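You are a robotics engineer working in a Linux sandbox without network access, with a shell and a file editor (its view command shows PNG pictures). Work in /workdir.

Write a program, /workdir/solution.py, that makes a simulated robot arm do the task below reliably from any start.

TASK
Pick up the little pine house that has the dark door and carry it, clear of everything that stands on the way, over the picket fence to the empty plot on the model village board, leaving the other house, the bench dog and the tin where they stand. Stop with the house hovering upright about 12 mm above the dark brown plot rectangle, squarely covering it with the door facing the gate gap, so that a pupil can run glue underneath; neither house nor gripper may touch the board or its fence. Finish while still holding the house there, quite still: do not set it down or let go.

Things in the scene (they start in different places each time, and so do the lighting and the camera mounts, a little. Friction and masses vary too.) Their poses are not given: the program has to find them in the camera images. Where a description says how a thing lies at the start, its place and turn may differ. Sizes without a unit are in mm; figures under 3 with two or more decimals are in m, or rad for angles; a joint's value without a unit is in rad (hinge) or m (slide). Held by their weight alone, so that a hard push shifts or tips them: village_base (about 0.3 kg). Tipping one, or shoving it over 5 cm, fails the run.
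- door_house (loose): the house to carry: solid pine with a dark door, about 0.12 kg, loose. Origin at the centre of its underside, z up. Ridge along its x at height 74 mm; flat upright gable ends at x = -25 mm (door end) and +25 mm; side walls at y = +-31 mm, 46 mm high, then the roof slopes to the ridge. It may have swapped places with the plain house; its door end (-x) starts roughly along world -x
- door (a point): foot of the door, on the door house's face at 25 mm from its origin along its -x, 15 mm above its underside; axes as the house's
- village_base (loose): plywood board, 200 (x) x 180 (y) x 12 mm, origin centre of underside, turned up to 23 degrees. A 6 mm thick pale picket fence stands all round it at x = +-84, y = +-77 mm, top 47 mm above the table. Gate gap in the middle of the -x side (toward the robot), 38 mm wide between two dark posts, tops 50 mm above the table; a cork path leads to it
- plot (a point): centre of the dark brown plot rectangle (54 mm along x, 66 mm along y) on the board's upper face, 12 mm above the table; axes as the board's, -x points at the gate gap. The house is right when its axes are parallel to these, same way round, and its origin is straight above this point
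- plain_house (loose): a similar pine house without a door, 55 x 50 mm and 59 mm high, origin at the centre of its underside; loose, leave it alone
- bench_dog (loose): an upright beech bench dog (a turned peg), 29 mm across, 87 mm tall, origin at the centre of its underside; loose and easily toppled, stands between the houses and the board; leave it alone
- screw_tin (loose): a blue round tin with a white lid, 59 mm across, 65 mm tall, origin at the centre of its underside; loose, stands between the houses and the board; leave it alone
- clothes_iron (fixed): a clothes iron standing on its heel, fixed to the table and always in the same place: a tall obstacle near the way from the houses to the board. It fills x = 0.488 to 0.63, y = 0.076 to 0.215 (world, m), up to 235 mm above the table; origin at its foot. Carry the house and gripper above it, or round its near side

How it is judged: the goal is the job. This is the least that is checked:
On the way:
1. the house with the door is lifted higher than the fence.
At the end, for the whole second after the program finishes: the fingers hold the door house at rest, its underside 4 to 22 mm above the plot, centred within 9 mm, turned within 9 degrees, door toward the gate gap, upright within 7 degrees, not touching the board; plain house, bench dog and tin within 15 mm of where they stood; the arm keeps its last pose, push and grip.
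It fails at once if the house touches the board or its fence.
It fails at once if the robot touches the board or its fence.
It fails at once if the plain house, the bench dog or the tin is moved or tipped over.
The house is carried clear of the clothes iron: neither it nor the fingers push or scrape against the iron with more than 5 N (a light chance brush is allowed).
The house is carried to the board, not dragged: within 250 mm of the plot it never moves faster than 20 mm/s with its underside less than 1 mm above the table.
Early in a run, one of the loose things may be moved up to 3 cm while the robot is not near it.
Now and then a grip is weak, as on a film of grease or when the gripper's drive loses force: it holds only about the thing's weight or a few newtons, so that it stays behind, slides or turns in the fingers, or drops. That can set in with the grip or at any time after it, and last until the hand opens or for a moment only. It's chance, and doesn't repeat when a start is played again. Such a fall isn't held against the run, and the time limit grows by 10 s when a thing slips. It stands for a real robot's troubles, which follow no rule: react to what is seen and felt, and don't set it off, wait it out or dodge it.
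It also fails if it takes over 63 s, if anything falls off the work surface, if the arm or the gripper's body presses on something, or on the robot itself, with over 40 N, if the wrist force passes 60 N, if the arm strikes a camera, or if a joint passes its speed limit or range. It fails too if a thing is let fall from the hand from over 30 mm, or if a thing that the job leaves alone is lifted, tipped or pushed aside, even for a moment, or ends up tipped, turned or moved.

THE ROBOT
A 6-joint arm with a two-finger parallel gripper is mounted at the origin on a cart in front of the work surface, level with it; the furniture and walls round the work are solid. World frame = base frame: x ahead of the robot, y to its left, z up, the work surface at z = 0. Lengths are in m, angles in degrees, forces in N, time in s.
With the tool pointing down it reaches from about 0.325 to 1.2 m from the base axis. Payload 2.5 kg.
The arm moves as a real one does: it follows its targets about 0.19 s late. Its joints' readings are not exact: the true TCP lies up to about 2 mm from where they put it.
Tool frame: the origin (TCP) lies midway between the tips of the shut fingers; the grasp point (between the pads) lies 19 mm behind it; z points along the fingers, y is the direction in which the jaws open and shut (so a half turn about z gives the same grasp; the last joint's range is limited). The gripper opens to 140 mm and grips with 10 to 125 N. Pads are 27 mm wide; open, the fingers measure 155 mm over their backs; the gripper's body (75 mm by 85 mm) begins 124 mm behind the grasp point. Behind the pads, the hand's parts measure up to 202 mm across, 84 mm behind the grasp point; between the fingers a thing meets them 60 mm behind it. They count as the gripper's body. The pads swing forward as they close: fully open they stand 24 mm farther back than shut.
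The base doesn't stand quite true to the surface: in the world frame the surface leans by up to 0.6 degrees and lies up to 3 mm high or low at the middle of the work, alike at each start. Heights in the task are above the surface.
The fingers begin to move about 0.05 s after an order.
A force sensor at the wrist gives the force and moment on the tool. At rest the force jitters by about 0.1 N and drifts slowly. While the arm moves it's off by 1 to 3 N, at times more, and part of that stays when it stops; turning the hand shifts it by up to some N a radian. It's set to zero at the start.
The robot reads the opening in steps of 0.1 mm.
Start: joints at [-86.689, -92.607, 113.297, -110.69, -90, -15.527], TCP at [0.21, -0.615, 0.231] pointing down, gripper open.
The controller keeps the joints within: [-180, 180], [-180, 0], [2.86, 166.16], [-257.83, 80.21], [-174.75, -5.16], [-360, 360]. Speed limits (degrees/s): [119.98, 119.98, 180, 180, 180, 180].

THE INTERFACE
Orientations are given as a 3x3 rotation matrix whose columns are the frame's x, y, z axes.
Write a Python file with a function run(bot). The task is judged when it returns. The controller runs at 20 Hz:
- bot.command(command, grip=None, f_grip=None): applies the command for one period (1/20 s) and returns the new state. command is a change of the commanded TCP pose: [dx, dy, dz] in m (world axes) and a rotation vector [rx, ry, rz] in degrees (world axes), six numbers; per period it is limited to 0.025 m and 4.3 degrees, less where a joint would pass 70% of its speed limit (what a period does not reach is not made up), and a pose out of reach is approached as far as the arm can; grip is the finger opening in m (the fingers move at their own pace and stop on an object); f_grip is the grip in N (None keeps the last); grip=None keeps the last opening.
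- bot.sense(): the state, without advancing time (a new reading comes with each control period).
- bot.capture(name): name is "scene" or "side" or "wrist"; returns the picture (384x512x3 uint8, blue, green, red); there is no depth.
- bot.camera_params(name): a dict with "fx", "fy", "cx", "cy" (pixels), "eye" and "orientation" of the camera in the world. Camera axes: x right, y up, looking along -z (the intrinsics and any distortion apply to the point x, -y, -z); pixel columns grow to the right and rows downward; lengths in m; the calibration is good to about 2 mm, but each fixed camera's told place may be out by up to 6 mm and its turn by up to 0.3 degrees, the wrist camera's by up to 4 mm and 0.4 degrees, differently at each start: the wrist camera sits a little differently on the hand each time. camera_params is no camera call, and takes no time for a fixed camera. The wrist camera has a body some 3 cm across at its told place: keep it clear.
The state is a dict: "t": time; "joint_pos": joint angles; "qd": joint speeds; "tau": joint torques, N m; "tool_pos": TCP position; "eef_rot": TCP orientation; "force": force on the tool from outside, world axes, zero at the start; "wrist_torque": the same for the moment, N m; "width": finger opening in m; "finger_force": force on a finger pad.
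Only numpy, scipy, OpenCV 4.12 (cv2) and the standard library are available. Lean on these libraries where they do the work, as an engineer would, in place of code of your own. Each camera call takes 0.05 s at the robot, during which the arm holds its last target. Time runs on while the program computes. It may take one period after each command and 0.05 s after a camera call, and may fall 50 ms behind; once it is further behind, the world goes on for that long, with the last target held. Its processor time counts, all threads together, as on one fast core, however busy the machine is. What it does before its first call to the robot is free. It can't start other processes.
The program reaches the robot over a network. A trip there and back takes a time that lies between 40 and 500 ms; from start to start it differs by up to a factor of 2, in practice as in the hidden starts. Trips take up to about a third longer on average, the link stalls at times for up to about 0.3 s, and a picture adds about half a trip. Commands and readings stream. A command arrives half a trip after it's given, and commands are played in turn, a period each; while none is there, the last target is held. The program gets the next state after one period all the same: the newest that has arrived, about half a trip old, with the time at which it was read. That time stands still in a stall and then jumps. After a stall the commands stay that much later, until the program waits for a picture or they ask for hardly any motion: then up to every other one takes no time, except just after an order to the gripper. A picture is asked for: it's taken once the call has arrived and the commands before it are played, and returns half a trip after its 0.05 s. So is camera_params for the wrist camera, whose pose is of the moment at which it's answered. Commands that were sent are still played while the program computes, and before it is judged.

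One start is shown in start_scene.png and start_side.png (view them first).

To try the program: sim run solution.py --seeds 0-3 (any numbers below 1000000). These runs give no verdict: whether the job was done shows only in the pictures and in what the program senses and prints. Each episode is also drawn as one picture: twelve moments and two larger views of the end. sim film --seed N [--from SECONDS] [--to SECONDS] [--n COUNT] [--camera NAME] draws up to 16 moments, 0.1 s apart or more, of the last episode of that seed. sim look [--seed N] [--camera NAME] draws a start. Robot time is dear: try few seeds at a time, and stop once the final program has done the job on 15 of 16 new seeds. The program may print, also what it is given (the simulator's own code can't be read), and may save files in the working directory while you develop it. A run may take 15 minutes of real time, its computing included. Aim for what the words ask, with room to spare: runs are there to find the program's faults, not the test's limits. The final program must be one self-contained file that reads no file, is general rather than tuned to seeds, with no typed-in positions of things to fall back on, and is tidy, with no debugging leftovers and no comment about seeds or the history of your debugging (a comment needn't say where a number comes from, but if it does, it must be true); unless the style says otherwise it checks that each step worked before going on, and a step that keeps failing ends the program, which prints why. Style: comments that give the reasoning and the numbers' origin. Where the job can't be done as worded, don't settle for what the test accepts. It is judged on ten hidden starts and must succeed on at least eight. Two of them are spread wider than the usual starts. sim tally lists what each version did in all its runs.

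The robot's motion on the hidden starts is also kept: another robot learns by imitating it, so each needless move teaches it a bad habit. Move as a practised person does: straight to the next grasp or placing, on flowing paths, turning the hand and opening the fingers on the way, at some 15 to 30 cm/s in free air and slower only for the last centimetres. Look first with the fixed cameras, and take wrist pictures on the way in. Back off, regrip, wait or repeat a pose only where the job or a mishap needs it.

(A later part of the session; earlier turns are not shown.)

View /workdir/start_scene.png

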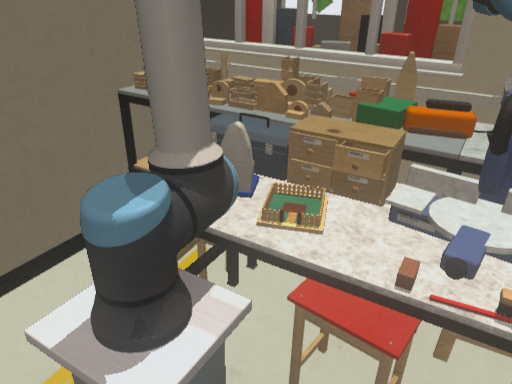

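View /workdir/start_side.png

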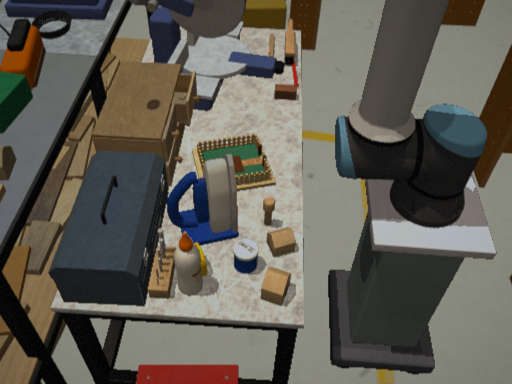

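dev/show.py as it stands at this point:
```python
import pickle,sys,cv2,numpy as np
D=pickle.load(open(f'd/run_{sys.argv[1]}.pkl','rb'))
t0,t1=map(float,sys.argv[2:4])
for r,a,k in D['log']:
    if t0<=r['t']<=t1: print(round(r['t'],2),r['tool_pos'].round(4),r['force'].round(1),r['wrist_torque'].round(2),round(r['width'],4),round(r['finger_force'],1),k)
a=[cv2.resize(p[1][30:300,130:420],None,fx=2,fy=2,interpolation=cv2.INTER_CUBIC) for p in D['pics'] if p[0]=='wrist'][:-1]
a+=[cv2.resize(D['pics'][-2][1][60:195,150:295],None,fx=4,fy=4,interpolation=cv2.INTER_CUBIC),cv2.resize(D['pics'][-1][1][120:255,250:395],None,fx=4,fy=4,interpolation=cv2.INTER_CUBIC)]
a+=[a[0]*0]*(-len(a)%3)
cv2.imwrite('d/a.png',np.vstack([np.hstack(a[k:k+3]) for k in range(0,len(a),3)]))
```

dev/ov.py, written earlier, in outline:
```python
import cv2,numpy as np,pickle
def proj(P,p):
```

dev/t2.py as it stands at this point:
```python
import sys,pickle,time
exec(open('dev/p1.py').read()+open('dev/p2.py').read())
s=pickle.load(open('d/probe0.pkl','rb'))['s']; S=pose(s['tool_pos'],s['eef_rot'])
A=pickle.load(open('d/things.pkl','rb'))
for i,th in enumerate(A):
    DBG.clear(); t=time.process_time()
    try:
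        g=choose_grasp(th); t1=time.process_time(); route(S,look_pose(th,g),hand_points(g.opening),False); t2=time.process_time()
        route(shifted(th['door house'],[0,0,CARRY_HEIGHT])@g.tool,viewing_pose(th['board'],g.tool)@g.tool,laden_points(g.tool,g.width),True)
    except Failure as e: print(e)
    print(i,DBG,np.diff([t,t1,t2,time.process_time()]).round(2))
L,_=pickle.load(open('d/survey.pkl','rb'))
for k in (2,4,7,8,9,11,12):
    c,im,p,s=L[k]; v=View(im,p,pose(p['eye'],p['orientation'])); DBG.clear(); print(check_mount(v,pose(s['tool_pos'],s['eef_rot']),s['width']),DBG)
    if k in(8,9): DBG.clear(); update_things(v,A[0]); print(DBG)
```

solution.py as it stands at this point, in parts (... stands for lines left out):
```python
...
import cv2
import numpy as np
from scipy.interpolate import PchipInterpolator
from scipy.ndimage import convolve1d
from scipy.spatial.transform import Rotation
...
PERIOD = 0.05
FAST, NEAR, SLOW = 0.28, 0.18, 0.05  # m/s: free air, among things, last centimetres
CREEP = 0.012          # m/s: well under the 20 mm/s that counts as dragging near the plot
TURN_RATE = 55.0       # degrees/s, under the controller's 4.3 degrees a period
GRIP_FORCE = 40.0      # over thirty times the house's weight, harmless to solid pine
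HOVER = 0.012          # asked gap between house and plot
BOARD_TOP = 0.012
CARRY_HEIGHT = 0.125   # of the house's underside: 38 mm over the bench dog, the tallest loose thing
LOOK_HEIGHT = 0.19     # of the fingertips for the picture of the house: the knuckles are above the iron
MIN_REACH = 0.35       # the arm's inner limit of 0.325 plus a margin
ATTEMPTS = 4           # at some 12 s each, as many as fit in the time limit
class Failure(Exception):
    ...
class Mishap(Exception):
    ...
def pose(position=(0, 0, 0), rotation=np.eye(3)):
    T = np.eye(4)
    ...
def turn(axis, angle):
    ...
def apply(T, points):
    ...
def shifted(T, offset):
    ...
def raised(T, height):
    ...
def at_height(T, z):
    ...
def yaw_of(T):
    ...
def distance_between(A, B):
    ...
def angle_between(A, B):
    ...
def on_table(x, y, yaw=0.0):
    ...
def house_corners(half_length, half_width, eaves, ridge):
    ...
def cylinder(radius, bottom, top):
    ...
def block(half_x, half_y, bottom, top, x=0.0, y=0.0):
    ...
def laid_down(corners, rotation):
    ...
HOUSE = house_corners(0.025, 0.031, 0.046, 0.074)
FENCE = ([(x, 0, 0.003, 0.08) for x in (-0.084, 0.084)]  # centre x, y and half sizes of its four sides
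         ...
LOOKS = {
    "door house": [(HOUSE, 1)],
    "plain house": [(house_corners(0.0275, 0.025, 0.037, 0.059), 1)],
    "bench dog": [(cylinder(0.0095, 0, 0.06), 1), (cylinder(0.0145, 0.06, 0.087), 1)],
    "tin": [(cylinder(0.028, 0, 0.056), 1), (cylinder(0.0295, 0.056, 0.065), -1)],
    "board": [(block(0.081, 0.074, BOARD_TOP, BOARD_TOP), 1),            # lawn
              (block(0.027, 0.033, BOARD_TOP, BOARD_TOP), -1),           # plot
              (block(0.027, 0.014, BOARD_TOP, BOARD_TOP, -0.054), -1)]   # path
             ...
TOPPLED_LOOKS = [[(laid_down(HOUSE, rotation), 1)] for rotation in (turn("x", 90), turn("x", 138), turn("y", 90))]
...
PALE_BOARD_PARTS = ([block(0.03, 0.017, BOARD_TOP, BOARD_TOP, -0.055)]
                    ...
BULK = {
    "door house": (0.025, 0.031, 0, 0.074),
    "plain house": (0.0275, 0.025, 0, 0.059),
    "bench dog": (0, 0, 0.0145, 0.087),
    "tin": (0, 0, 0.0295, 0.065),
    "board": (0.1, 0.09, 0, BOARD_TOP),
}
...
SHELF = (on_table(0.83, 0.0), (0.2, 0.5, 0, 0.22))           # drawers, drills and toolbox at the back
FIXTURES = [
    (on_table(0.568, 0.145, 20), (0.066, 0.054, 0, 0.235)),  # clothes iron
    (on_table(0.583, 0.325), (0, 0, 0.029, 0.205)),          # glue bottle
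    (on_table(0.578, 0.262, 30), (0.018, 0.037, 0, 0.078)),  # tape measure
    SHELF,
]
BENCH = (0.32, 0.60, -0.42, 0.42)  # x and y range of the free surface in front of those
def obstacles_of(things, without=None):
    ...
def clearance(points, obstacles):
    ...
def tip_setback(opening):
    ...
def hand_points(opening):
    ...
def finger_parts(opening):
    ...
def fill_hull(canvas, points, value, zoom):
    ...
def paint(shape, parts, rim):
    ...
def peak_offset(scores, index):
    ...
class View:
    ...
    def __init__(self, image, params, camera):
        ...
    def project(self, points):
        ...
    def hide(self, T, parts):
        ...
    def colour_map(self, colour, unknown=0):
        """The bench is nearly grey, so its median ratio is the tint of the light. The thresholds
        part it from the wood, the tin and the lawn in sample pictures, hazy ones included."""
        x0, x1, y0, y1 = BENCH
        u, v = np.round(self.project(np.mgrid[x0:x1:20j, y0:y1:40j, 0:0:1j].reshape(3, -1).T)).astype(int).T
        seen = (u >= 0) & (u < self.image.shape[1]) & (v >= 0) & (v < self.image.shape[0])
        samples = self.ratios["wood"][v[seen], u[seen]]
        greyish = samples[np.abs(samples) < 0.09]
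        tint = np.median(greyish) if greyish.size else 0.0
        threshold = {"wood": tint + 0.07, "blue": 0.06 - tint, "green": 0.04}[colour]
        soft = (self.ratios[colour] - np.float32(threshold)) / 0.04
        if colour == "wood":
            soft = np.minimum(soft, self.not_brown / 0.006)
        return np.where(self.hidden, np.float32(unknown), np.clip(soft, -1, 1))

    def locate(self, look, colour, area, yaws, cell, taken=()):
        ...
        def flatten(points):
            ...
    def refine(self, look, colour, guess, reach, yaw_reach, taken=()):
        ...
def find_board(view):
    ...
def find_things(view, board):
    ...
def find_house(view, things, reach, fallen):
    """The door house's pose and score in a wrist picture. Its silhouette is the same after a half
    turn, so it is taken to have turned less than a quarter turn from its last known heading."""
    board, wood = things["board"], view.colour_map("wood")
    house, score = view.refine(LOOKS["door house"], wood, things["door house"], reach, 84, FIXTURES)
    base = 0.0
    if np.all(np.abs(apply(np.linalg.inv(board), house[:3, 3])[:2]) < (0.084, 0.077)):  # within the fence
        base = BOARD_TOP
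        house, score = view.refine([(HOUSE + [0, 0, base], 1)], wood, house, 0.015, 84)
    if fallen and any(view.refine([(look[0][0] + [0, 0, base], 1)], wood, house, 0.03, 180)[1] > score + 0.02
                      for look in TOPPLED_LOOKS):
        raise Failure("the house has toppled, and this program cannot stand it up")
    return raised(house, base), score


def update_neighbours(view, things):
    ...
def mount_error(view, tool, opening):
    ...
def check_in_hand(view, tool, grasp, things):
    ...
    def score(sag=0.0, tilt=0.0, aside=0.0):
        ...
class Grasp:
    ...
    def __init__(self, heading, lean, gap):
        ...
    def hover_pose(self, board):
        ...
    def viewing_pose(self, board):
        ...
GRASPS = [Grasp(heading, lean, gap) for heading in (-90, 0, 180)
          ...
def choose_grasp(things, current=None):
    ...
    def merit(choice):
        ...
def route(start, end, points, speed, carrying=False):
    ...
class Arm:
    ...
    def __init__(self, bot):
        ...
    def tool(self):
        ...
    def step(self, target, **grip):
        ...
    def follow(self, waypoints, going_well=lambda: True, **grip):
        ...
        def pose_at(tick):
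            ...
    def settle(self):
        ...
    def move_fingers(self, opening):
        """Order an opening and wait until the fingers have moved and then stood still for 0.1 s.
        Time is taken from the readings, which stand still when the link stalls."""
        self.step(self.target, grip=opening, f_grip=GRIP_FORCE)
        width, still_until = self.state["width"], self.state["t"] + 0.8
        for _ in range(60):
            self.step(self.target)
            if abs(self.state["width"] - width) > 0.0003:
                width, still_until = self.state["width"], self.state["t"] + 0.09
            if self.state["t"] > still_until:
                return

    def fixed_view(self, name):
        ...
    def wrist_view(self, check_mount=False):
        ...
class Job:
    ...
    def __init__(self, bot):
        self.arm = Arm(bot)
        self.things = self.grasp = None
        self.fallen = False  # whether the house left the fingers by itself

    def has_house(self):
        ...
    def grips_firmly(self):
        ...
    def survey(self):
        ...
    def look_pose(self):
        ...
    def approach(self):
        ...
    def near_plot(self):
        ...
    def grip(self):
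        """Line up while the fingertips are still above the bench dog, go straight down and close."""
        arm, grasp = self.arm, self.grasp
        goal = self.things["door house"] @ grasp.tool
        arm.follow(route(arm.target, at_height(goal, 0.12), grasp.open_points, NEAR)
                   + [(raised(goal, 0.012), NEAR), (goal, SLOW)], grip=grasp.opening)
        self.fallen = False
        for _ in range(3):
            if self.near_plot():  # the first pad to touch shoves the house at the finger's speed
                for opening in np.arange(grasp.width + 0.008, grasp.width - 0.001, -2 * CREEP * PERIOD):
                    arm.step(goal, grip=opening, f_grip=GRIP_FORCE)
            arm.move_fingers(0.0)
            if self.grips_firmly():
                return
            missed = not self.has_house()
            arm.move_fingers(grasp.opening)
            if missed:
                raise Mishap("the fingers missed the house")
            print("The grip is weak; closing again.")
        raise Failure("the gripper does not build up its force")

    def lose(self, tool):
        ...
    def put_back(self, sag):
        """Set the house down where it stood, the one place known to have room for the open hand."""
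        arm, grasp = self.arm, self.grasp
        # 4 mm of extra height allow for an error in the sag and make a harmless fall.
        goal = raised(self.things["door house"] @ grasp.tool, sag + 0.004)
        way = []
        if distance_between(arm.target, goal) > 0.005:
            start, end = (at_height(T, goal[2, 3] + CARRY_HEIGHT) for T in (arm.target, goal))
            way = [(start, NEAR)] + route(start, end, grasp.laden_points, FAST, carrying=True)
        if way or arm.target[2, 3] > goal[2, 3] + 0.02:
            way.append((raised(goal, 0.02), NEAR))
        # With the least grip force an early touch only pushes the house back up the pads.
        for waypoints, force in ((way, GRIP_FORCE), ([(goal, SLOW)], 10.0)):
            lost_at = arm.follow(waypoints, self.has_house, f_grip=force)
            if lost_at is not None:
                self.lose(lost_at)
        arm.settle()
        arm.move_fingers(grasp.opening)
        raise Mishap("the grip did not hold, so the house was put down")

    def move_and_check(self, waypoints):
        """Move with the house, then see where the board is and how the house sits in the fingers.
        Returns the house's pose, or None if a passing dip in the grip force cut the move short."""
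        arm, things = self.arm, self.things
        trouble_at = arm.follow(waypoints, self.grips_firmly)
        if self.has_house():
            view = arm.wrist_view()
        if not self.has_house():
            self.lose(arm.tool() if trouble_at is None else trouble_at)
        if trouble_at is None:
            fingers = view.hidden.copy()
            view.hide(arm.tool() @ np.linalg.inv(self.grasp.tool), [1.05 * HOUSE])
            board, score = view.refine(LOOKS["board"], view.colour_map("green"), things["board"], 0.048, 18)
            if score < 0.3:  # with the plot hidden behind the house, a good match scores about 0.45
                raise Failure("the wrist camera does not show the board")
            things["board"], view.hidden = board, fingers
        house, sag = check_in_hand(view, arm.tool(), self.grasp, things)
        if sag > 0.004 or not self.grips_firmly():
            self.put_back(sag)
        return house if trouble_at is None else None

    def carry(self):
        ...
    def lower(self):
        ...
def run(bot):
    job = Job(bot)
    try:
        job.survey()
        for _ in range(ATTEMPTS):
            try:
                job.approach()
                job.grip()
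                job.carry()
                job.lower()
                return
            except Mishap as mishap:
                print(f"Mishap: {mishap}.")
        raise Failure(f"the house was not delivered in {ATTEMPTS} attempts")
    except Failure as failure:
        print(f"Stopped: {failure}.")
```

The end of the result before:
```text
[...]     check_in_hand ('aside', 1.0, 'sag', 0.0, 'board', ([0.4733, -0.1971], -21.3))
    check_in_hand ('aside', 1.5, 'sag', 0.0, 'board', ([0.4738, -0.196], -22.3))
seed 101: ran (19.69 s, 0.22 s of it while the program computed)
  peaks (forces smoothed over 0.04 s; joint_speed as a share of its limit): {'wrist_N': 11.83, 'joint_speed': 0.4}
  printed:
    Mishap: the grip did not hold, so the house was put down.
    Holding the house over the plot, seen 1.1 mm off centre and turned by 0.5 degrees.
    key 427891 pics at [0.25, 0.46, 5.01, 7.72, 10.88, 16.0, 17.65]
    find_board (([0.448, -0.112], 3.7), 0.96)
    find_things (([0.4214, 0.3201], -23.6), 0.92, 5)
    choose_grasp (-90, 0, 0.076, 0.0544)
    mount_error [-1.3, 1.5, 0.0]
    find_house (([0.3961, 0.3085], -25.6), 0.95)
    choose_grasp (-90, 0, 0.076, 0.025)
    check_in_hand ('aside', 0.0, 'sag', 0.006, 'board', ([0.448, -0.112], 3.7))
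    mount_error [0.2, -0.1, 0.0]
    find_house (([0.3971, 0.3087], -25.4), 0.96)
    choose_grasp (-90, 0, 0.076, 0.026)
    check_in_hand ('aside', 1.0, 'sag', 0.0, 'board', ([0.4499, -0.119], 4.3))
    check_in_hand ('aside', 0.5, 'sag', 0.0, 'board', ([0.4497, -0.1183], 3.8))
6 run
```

```bash
cd /workdir; python3 dev/show.py 427891 6.8 10 | cut -c1-130; cp d/a.png d/b.png
cat > dev/t4.py <<'E'
import sys,pickle,glob; sys.path.insert(0,'.')
from solution import *
out=[]
for f in sys.argv[1:]:
    D=pickle.load(open(f'd/run_{f}.pkl','rb')); W=[p for p in D['pics'] if p[0]=='wrist']; P=D['P']['wrist']; e=D['end']
    T=lambda s:pose(s['tool_pos'],s['eef_rot'])
    mount=np.linalg.inv(T(e))@pose(P['eye'],P['orientation'])
    row=[]
    for k in (0,1):
        v=View(W[k][1],P,T(W[k][2])@mount)
        row+=[W[k][1],cv2.cvtColor(np.uint8(127+127*v.colour_map('wood')),8)]
    out.append(np.hstack([cv2.resize(r[80:300,170:390],None,fx=2,fy=2) for r in row]))
cv2.imwrite('d/a.png',np.vstack(out))
E
python3 dev/t4.py 410616 411990
```

View /workdir/d/b.png

View /workdir/d/a.png

```text
6.83 [0.3961 0.3085 0.0224] [ 0.7  0.2 -0.3] [-0.    0.01  0.  ] 0.0661 0.0 {}
6.87 [0.396  0.3085 0.022 ] [ 0.6  0.2 -0. ] [0.   0.01 0.01] 0.0558 0.0 {}
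6.92 [0.3964 0.3086 0.0219] [-2.  -0.1  9.8] [-0.03  0.95  0.02] 0.0492 41.0 {}
6.97 [0.3965 0.3087 0.0219] [-1.3 -0.5 10.7] [-0.23  0.84  0.01] 0.0492 40.9 {}
7.03 [0.3966 0.3087 0.0219] [-1.6 -0.5 11.6] [-0.28  0.92  0.02] 0.0492 40.9 {}
7.08 [0.3967 0.3088 0.022 ] [-1.7 -0.7 12.1] [-0.31  0.95  0.02] 0.0492 41.0 {}
7.12 [0.3966 0.3087 0.0218] [1.4 0.5 4.8] [ 0.14 -0.25  0.01] 0.0492 40.9 {}
7.17 [0.3965 0.3087 0.0217] [0.8 0.3 1.6] [ 0.05 -0.13  0.01] 0.0497 12.3 {}
7.22 [0.3963 0.3086 0.0215] [0.8 0.2 0.4] [ 0.   -0.08  0.01] 0.05 4.1 {}
7.28 [0.3962 0.3085 0.0214] [0.8 0.2 0.1] [ 0.02 -0.08  0.01] 0.05 3.5 {}
7.33 [0.3961 0.3085 0.0215] [ 0.4  0.2 -0.4] [-0.01 -0.04  0.01] 0.05 3.4 {}
7.37 [0.396  0.3085 0.0218] [ 0.3  0.1 -0.6] [-0.01 -0.04 -0.  ] 0.05 3.4 {}
7.42 [0.3961 0.3085 0.0225] [ 0.2 -0.1 -0.5] [-0.01 -0.03  0.01] 0.05 3.3 {}
7.47 [0.3961 0.3085 0.0235] [ 0.5  0.2 -0.7] [0.   0.01 0.01] 0.05 3.2 {}
7.52 [0.3961 0.3085 0.0242] [ 0.4  0.3 -0.4] [0.02 0.05 0.  ] 0.05 3.1 {}
7.78 [0.3961 0.3085 0.026 ] [ 0.6  0.  -0.3] [-0.01 -0.03  0.  ] 0.05 3.0 {'f_grip': 40.0}
7.83 [0.3961 0.3085 0.026 ] [ 0.7  0.1 -0.4] [-0.   -0.03  0.02] 0.05 3.0 {}
7.88 [0.3961 0.3085 0.0261] [ 0.7  0.1 -0.2] [-0.   -0.03  0.02] 0.05 3.0 {}
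7.92 [0.3962 0.3085 0.0261] [ 0.6  0.2 -0.3] [-0.01 -0.03  0.02] 0.05 3.0 {}
7.97 [0.3961 0.3085 0.0261] [ 0.7  0.1 -0.3] [-0.01 -0.04  0.02] 0.05 3.1 {}
8.03 [0.3961 0.3085 0.0261] [ 0.7  0.1 -0.3] [-0.   -0.03  0.02] 0.05 3.3 {}
8.07 [0.3961 0.3085 0.0261] [ 0.7  0.1 -0.3] [-0.   -0.03  0.02] 0.05 3.4 {}
8.12 [0.3961 0.3085 0.0261] [ 0.6  0.1 -0.2] [ 0.   -0.04  0.02] 0.05 3.4 {}
8.18 [0.3961 0.3085 0.0261] [ 0.7  0.1 -0.3] [-0.01 -0.05  0.01] 0.05 3.4 {'f_grip': 10.0}
8.22 [0.3961 0.3085 0.0261] [ 0.8  0.1 -0.3] [-0.02 -0.05  0.02] 0.05 3.4 {}
8.28 [0.3961 0.3085 0.0261] [ 0.8  0.2 -0.2] [ 0.01 -0.03  0.  ] 0.0497 10.2 {}
8.32 [0.3961 0.3085 0.0261] [ 0.9  0.1 -0.1] [ 0.02 -0.05  0.02] 0.0497 10.2 {}
8.38 [0.3961 0.3085 0.0262] [ 0.9  0.1 -0.9] [ 0.02 -0.02  0.02] 0.0497 10.1 {}
8.43 [0.396  0.3085 0.0262] [ 0.8  0.1 -1.4] [0.01 0.01 0.02] 0.0497 10.1 {}
8.47 [0.396  0.3085 0.0264] [ 0.6  0.2 -1.4] [0.01 0.02 0.01] 0.0497 10.1 {}
8.53 [0.396  0.3084 0.0269] [ 0.6  0.2 -1.5] [0.01 0.   0.01] 0.0497 10.1 {}
8.57 [0.396  0.3085 0.0275] [ 0.5  0.3 -1.1] [0.01 0.03 0.02] 0.0497 10.1 {}
8.62 [0.396  0.3085 0.0282] [ 0.4  0.5 -1. ] [0.   0.01 0.02] 0.0497 10.1 {}
8.68 [0.396  0.3085 0.029 ] [ 0.5 -0.1 -1.3] [0.01 0.   0.03] 0.0497 10.1 {}
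8.72 [0.396  0.3085 0.0296] [ 0.5  0.  -1.1] [ 0.01 -0.    0.02] 0.0497 10.1 {}
8.78 [0.3961 0.3085 0.0302] [ 0.4  0.1 -1.2] [ 0.01 -0.    0.01] 0.0497 10.1 {'grip': 0.076, 'f_grip': 40.0}
8.83 [0.396  0.3085 0.0306] [ 0.2 -0.1 -0.7] [-0.02  0.07  0.  ] 0.0488 48.1 {}
8.88 [0.3961 0.3085 0.0309] [ 0.5  0.2 -1.2] [0.   0.01 0.01] 0.0488 47.6 {}
8.93 [0.3961 0.3085 0.0311] [0.6 0.1 0.2] [0.01 0.01 0.02] 0.0588 0.0 {}
8.97 [0.3961 0.3085 0.0312] [0.6 0.1 0.2] [0.   0.01 0.01] 0.0712 0.0 {}
9.03 [0.3961 0.3085 0.0312] [0.6 0.2 0.1] [-0.    0.01  0.02] 0.0758 0.0 {}
9.07 [0.3961 0.3085 0.0313] [0.6 0.2 0.1] [0.   0.   0.01] 0.0759 0.0 {}
9.13 [0.3961 0.3085 0.0313] [ 0.7  0.2 -0. ] [-0.    0.    0.01] 0.076 0.0 {}
9.18 [0.3961 0.3085 0.0313] [0.7 0.2 0. ] [-0.    0.01  0.02] 0.076 0.0 {'grip': 0.076}
9.23 [0.3961 0.3085 0.0313] [ 0.6  0.2 -0.1] [-0.    0.    0.01] 0.076 0.0 {}
9.28 [0.3961 0.3085 0.0313] [0.6 0.2 0. ] [0.   0.01 0.01] 0.076 0.0 {}
9.32 [0.3961 0.3085 0.0313] [ 0.6  0.3 -0.1] [-0.    0.01  0.01] 0.076 0.0 {}
9.38 [0.3961 0.3085 0.0315] [ 0.6  0.2 -0.3] [0.01 0.01 0.  ] 0.076 0.0 {}
9.43 [0.3961 0.3085 0.0317] [ 0.6  0.1 -0.6] [0.01 0.01 0.01] 0.076 0.0 {}
9.48 [0.3961 0.3085 0.0328] [ 0.4  0.1 -0.7] [0. 0. 0.] 0.076 0.0 {}
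9.53 [0.396  0.3084 0.0343] [ 0.4  0.2 -0.7] [0.01 0.   0.01] 0.076 0.0 {}
9.57 [0.3959 0.3084 0.0372] [ 0.6  0.  -0.6] [0.   0.01 0.02] 0.076 0.0 {}
9.63 [0.3959 0.3084 0.0423] [ 0.2 -0.3 -0.5] [0.01 0.01 0.01] 0.076 0.0 {}
9.68 [0.396  0.3085 0.048 ] [ 0.9  0.5 -0.2] [0.01 0.01 0.01] 0.076 0.0 {}
9.72 [0.3961 0.3085 0.0536] [ 1.1  0.4 -0.1] [0.   0.   0.02] 0.076 0.0 {}
9.78 [0.3962 0.3085 0.0625] [ 1.  -0.7  0.9] [0.   0.   0.01] 0.076 0.0 {}
9.83 [0.3963 0.3086 0.0706] [-0.1 -0.3  1.5] [ 0.01 -0.    0.02] 0.076 0.0 {}
9.88 [0.3964 0.3086 0.0777] [0.3 0.3 0.6] [0.01 0.   0.01] 0.076 0.0 {}
9.93 [0.3965 0.3086 0.0864] [ 1.1 -0.   0.9] [0.01 0.   0.02] 0.076 0.0 {}
9.97 [0.3966 0.3086 0.0953] [ 0.9  0.9 -0.3] [0.01 0.01 0.02] 0.076 0.0 {}
```

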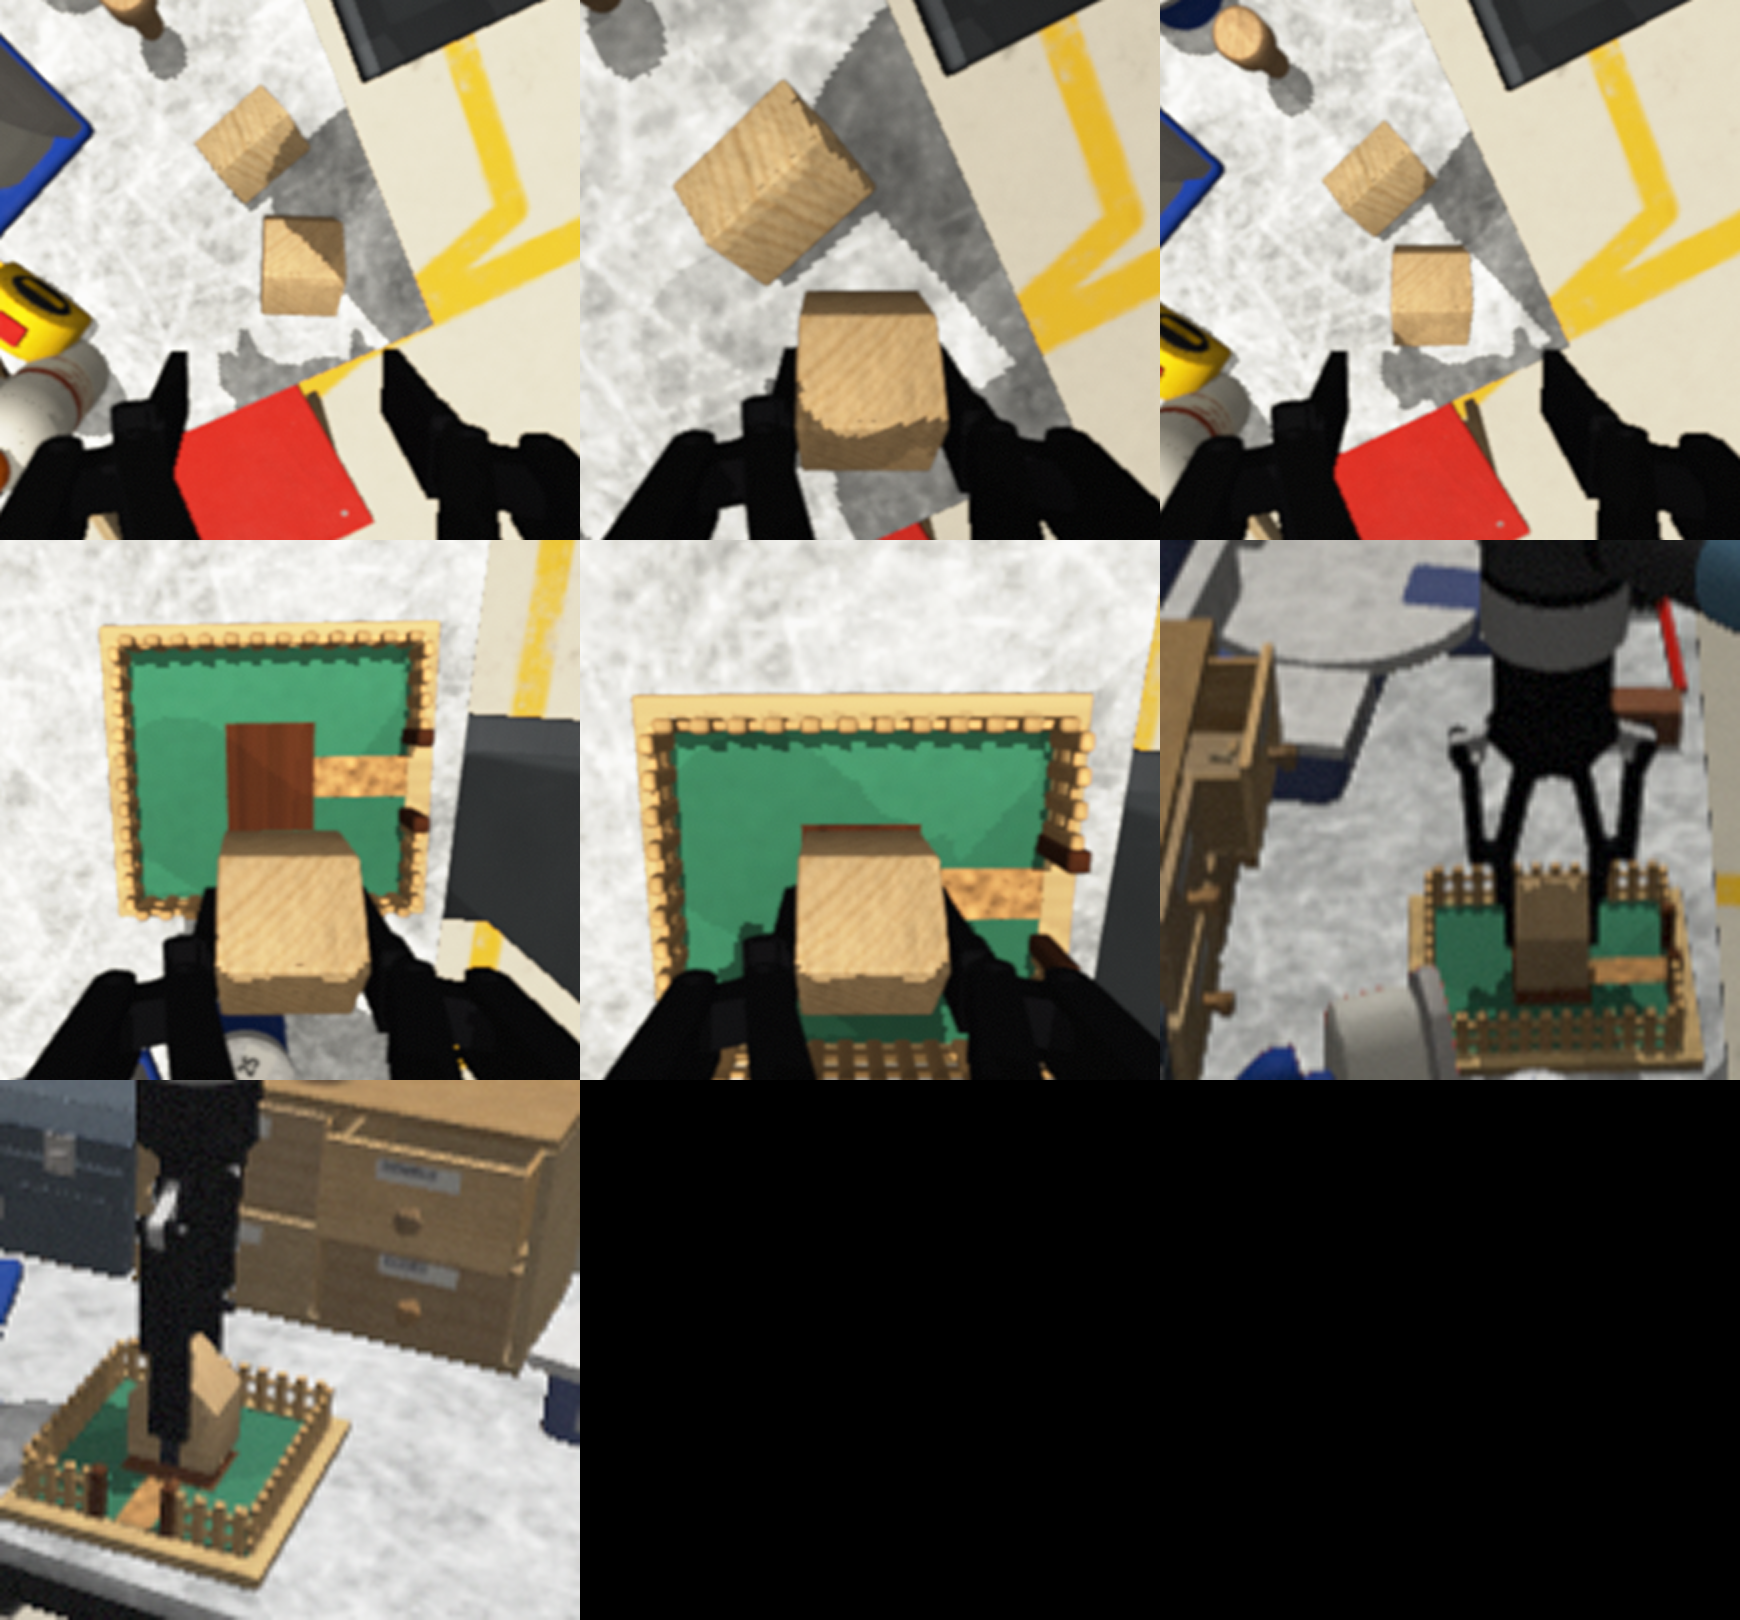

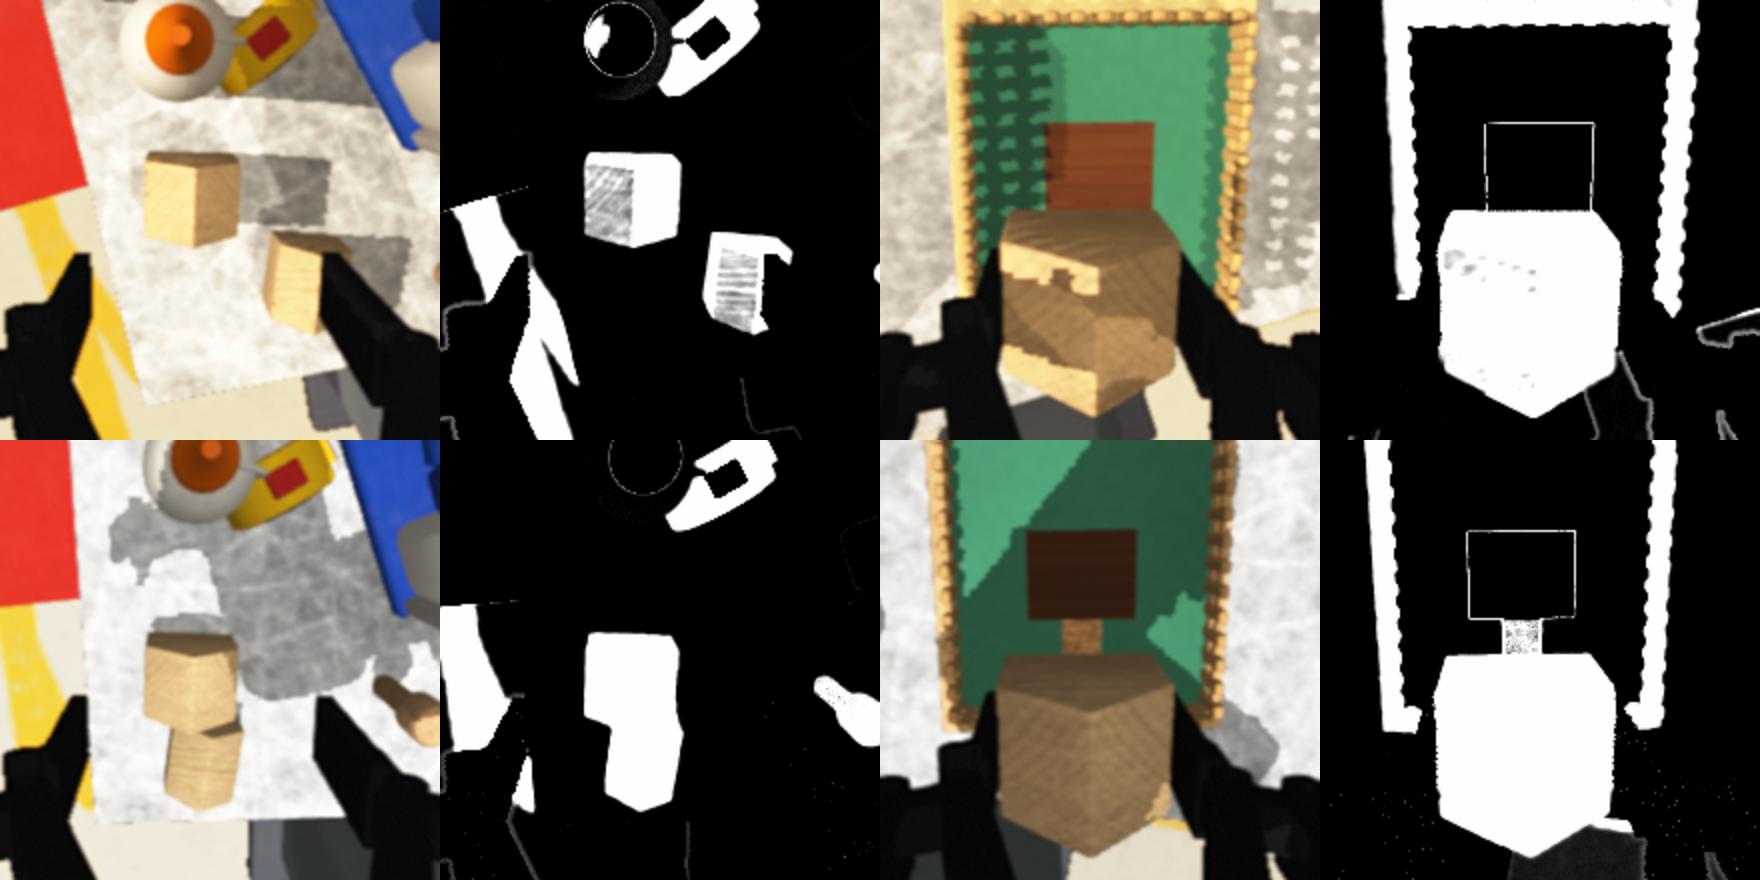

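```bash
cd /workdir; python3 - <<'E'
s=open('solution.py').read()
def rep(a,b):
    global s
    assert s.count(a)==1,a
    s=s.replace(a,b)
rep('"wood": tint + 0.07','"wood": tint + 0.06')
rep("np.float32(threshold)) / 0.04","np.float32(threshold)) / 0.025")
rep('''    house, score = view.refine(LOOKS["door house"], wood, things["door house"], reach, 84, FIXTURES)
''','''    taken = FIXTURES + [(things["plain house"], (0, 0, 0.025, 0.059))]  # it fits that one fairly well too
    house, score = view.refine(LOOKS["door house"], wood, things["door house"], reach, 84, taken)
''')
rep('things["board"], 0.048, 18)','things["board"], 0.054, 18)')
rep('''        self.fallen = False  # whether the house left the fingers by itself
''','''        self.fallen = False       # whether the house left the fingers by itself
        self.needs_look = True    # whether its place has to be found before gripping
''')
rep('''        arm.follow(route(arm.target, at_height(goal, 0.12), grasp.open_points, NEAR)
                   + [(raised(goal, 0.012), NEAR), (goal, SLOW)], grip=grasp.opening)
        self.fallen = False
''','''        way = []
        if self.needs_look:  # otherwise the fingers are still round the house
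            way = route(arm.target, at_height(goal, 0.12), grasp.open_points, NEAR) + [(raised(goal, 0.012), NEAR)]
        arm.follow(way + [(goal, SLOW)], grip=grasp.opening)
        self.fallen, self.needs_look = False, True
''')
a=s.index("        # 4 mm of extra height"); b=s.index("        # With the least grip force")
s=s[:a]+'''        # 3 mm of extra height allow for an error in the sag and make a harmless fall.
        goal = raised(self.things["door house"] @ grasp.tool, sag + 0.003)
        carried_off = distance_between(arm.target, goal) > 0.005
        if carried_off:
            start, end = (at_height(T, goal[2, 3] + CARRY_HEIGHT) for T in (arm.target, goal))
            way = [(start, NEAR)] + route(start, end, grasp.laden_points, FAST, carrying=True)
            way.append((raised(goal, 0.02), NEAR))
        else:
            goal = at_height(goal, min(goal[2, 3], arm.target[2, 3]))
            way = [(raised(goal, 0.02), NEAR)] if arm.target[2, 3] > goal[2, 3] + 0.02 else []
'''+s[b:]
rep('''            lost_at = arm.follow(waypoints, self.has_house, f_grip=force)
''','''            lost_at = arm.follow(waypoints, self.has_house, f_grip=force) if waypoints else None
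''')
rep('''        raise Mishap("the grip did not hold''','''        self.needs_look = carried_off
        raise Mishap("the grip did not hold''')
rep('''                job.approach()
''','''                if job.needs_look:
                    job.approach()
''')
rep("        self.step(self.target, grip=opening, f_grip=GRIP_FORCE)\n        width","        self.step(self.target, grip=opening, f_grip=GRIP_FORCE)\n        width")
open('solution.py','w').write(s)
E
cat > dev/t5.py <<'E'
import sys,pickle,glob,time; sys.path.insert(0,'.')
from solution import *
T=lambda s:pose(s['tool_pos'],s['eef_rot'])
for f in sorted(glob.glob('d/run_*')+glob.glob('d/old/run_*')):
    D=pickle.load(open(f,'rb')); W=[p for p in D['pics'] if p[0]=='wrist']; P=D['P']; e=D['end']
    fv=lambda i,n:View(D['pics'][i][1],P[n],pose(P[n]['eye'],P[n]['orientation']))
    b,bs=find_board(fv(0,'scene')); th,hs=find_things(fv(1,'side'),b)
    mount=np.linalg.inv(T(e))@pose(P['wrist']['eye'],P['wrist']['orientation']); t=T(W[0][2]); w=W[0][2]['width']
    v=View(W[0][1],P['wrist'],t@mount); v.camera=t@mount@pose(mount_error(v,t,w)); v.hide(t,sum(finger_parts(w),[]))
    t0=time.process_time(); h,sc=find_house(v,th,.12,True); t0=time.process_time()-t0; wood=v.colour_map('wood')
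    print(f,round(bs,2),round(hs,2),len(th),round(sc,2),(h-th['door house'])[:2,3].round(3),[round(float(v.refine(l,wood,h,.03,180)[1]),2) for l in TOPPLED_LOOKS],round(t0,2))
# planner stress
rng=np.random.default_rng(0); S=pickle.load(open('d/probe0.pkl','rb'))['s']; S=T(S); from collections import Counter; C=Counter(); n=0
while n<400:
    th={'board':on_table(rng.uniform(.43,.55),rng.uniform(-.28,-.04),rng.uniform(-28,28))}; ok=True
    for name,(x0,x1,y0,y1) in {'door house':(.35,.51,.16,.37),'plain house':(.35,.51,.16,.37),'tin':(.35,.5,.05,.18),'bench dog':(.35,.5,.05,.18)}.items():
        P=on_table(rng.uniform(x0,x1),rng.uniform(y0,y1),rng.uniform(-50,50))
        if clearance(apply(P,LOOKS[name][0][0])*[1,1,0],obstacles_of(th)).min()<.015: ok=False;break
        th[name]=P
    if not ok: continue
    n+=1; g,room=choose_grasp(th); C[g.heading]+=1
    r1=route(S,at_height(th['door house']@g.tool,LOOK_HEIGHT),g.open_points,1)
    r2=route(raised(th['door house']@g.tool,CARRY_HEIGHT),g.viewing_pose(th['board']),g.laden_points,1,True)
    C['over1']+=len(r1)==3; C['over2']+=len(r2)==3; C['<2']+=room<.002; C['<5']+=room<.005
    if len(r1)==3 or len(r2)==3 or room<.002: print(len(r1),len(r2),round(room,4),g.heading,g.lean,th['door house'][:2,3].round(3),round(yaw_of(th['door house'])),th['board'][:2,3].round(3),round(yaw_of(th['board'])))
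print(C)
E
python3 dev/t5.py
python3 -c "
import sys; sys.path.insert(0,'dev')
from ov import *
a=[rect(i,z,.52,.78,-.5,.0,.0007) for i,z in [(3,0),(4,0),(3,.15),(4,.15),(7,.15)]]
cv2.imwrite('d/a.png',np.hstack(a))"
```

View /workdir/d/a.png

```text
d/old/run_402865.pkl 0.92 0.94 5 0.96 [ 0.001 -0.006] [0.84, 0.83, 0.84] 0.11
d/old/run_404032.pkl 0.96 0.91 5 0.95 [-0.007  0.012] [0.87, 0.86, 0.79] 0.11
d/old/run_407820.pkl 0.95 0.94 4 0.96 [0.002 0.009] [0.83, 0.83, 0.87] 0.11
d/old/run_415368.pkl 0.97 0.94 5 0.97 [-0.008 -0.015] [0.87, 0.87, 0.83] 0.11
d/old/run_416072.pkl 0.96 0.92 5 0.95 [ 0.006 -0.001] [0.81, 0.81, 0.81] 0.11
d/old/run_416152.pkl 0.97 0.96 5 0.97 [-0.025 -0.005] [0.82, 0.84, 0.88] 0.12
d/old/run_416513.pkl 0.97 0.92 5 0.97 [-0.014  0.008] [0.85, 0.83, 0.83] 0.11
d/old/run_430574.pkl 0.97 0.94 5 0.95 [-0.004  0.   ] [0.81, 0.79, 0.81] 0.11
d/run_399607.pkl 0.93 0.95 5 0.97 [-0.016 -0.013] [0.82, 0.82, 0.82] 0.11
d/run_399799.pkl 0.96 0.94 4 0.97 [ 0.003 -0.005] [0.88, 0.89, 0.83] 0.11
d/run_405849.pkl 0.97 0.93 5 0.96 [-0.002 -0.001] [0.86, 0.85, 0.83] 0.11
d/run_410616.pkl 0.96 0.94 5 0.95 [0.001 0.   ] [0.82, 0.82, 0.85] 0.11
d/run_411990.pkl 0.97 0.93 5 0.77 [-0.028 -0.   ] [0.68, 0.66, 0.71] 0.12
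d/run_427891.pkl 0.97 0.93 5 0.96 [-0.025 -0.011] [0.86, 0.86, 0.83] 0.12
40 3 0.0105 -90 8 [0.477 0.253] -46 [ 0.461 -0.206] 3
40 40 -0.0023 -90 8 [0.442 0.208] 43 [ 0.457 -0.109] -8
40 3 0.0175 -90 16 [0.404 0.354] 20 [ 0.547 -0.046] 11
40 40 0.0004 -90 8 [0.497 0.255] 6 [ 0.535 -0.268] -20
40 40 -0.0076 -90 0 [0.359 0.213] 16 [ 0.519 -0.051] 18
40 3 0.0142 0 24 [0.494 0.24 ] -39 [ 0.528 -0.271] 26
40 40 -0.0035 -90 -16 [0.502 0.342] -32 [ 0.52  -0.254] -21
3 3 0.0143 0 24 [0.501 0.266] -3 [ 0.517 -0.111] 1
3 40 0.0187 -90 16 [0.358 0.298] 26 [ 0.547 -0.1  ] 16
40 40 0.0006 -90 8 [0.505 0.256] 28 [ 0.512 -0.218] -12
40 3 0.0063 0 0 [0.506 0.263] 27 [ 0.517 -0.214] -22
40 3 0.0139 -90 16 [0.432 0.24 ] -41 [ 0.549 -0.046] 9
3 40 0.0154 -90 16 [0.474 0.227] -6 [ 0.502 -0.229] 19
40 40 -0.004 -90 -16 [0.438 0.177] -28 [ 0.477 -0.074] -20
3 40 0.0107 0 8 [0.36  0.274] 8 [ 0.537 -0.259] -21
40 40 0.0003 -90 0 [0.485 0.321] -4 [ 0.506 -0.074] -26
3 40 0.0014 0 24 [0.435 0.172] -7 [ 0.457 -0.114] -1
3 40 0.0157 -90 16 [0.363 0.354] 48 [ 0.547 -0.265] 7
3 3 0.0105 0 24 [0.498 0.26 ] 6 [ 0.514 -0.12 ] 6
Counter({-90: 316, 0: 67, 180: 17, '<5': np.int64(16), '<2': np.int64(8), 'over1': 7, 'over2': 7})
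```

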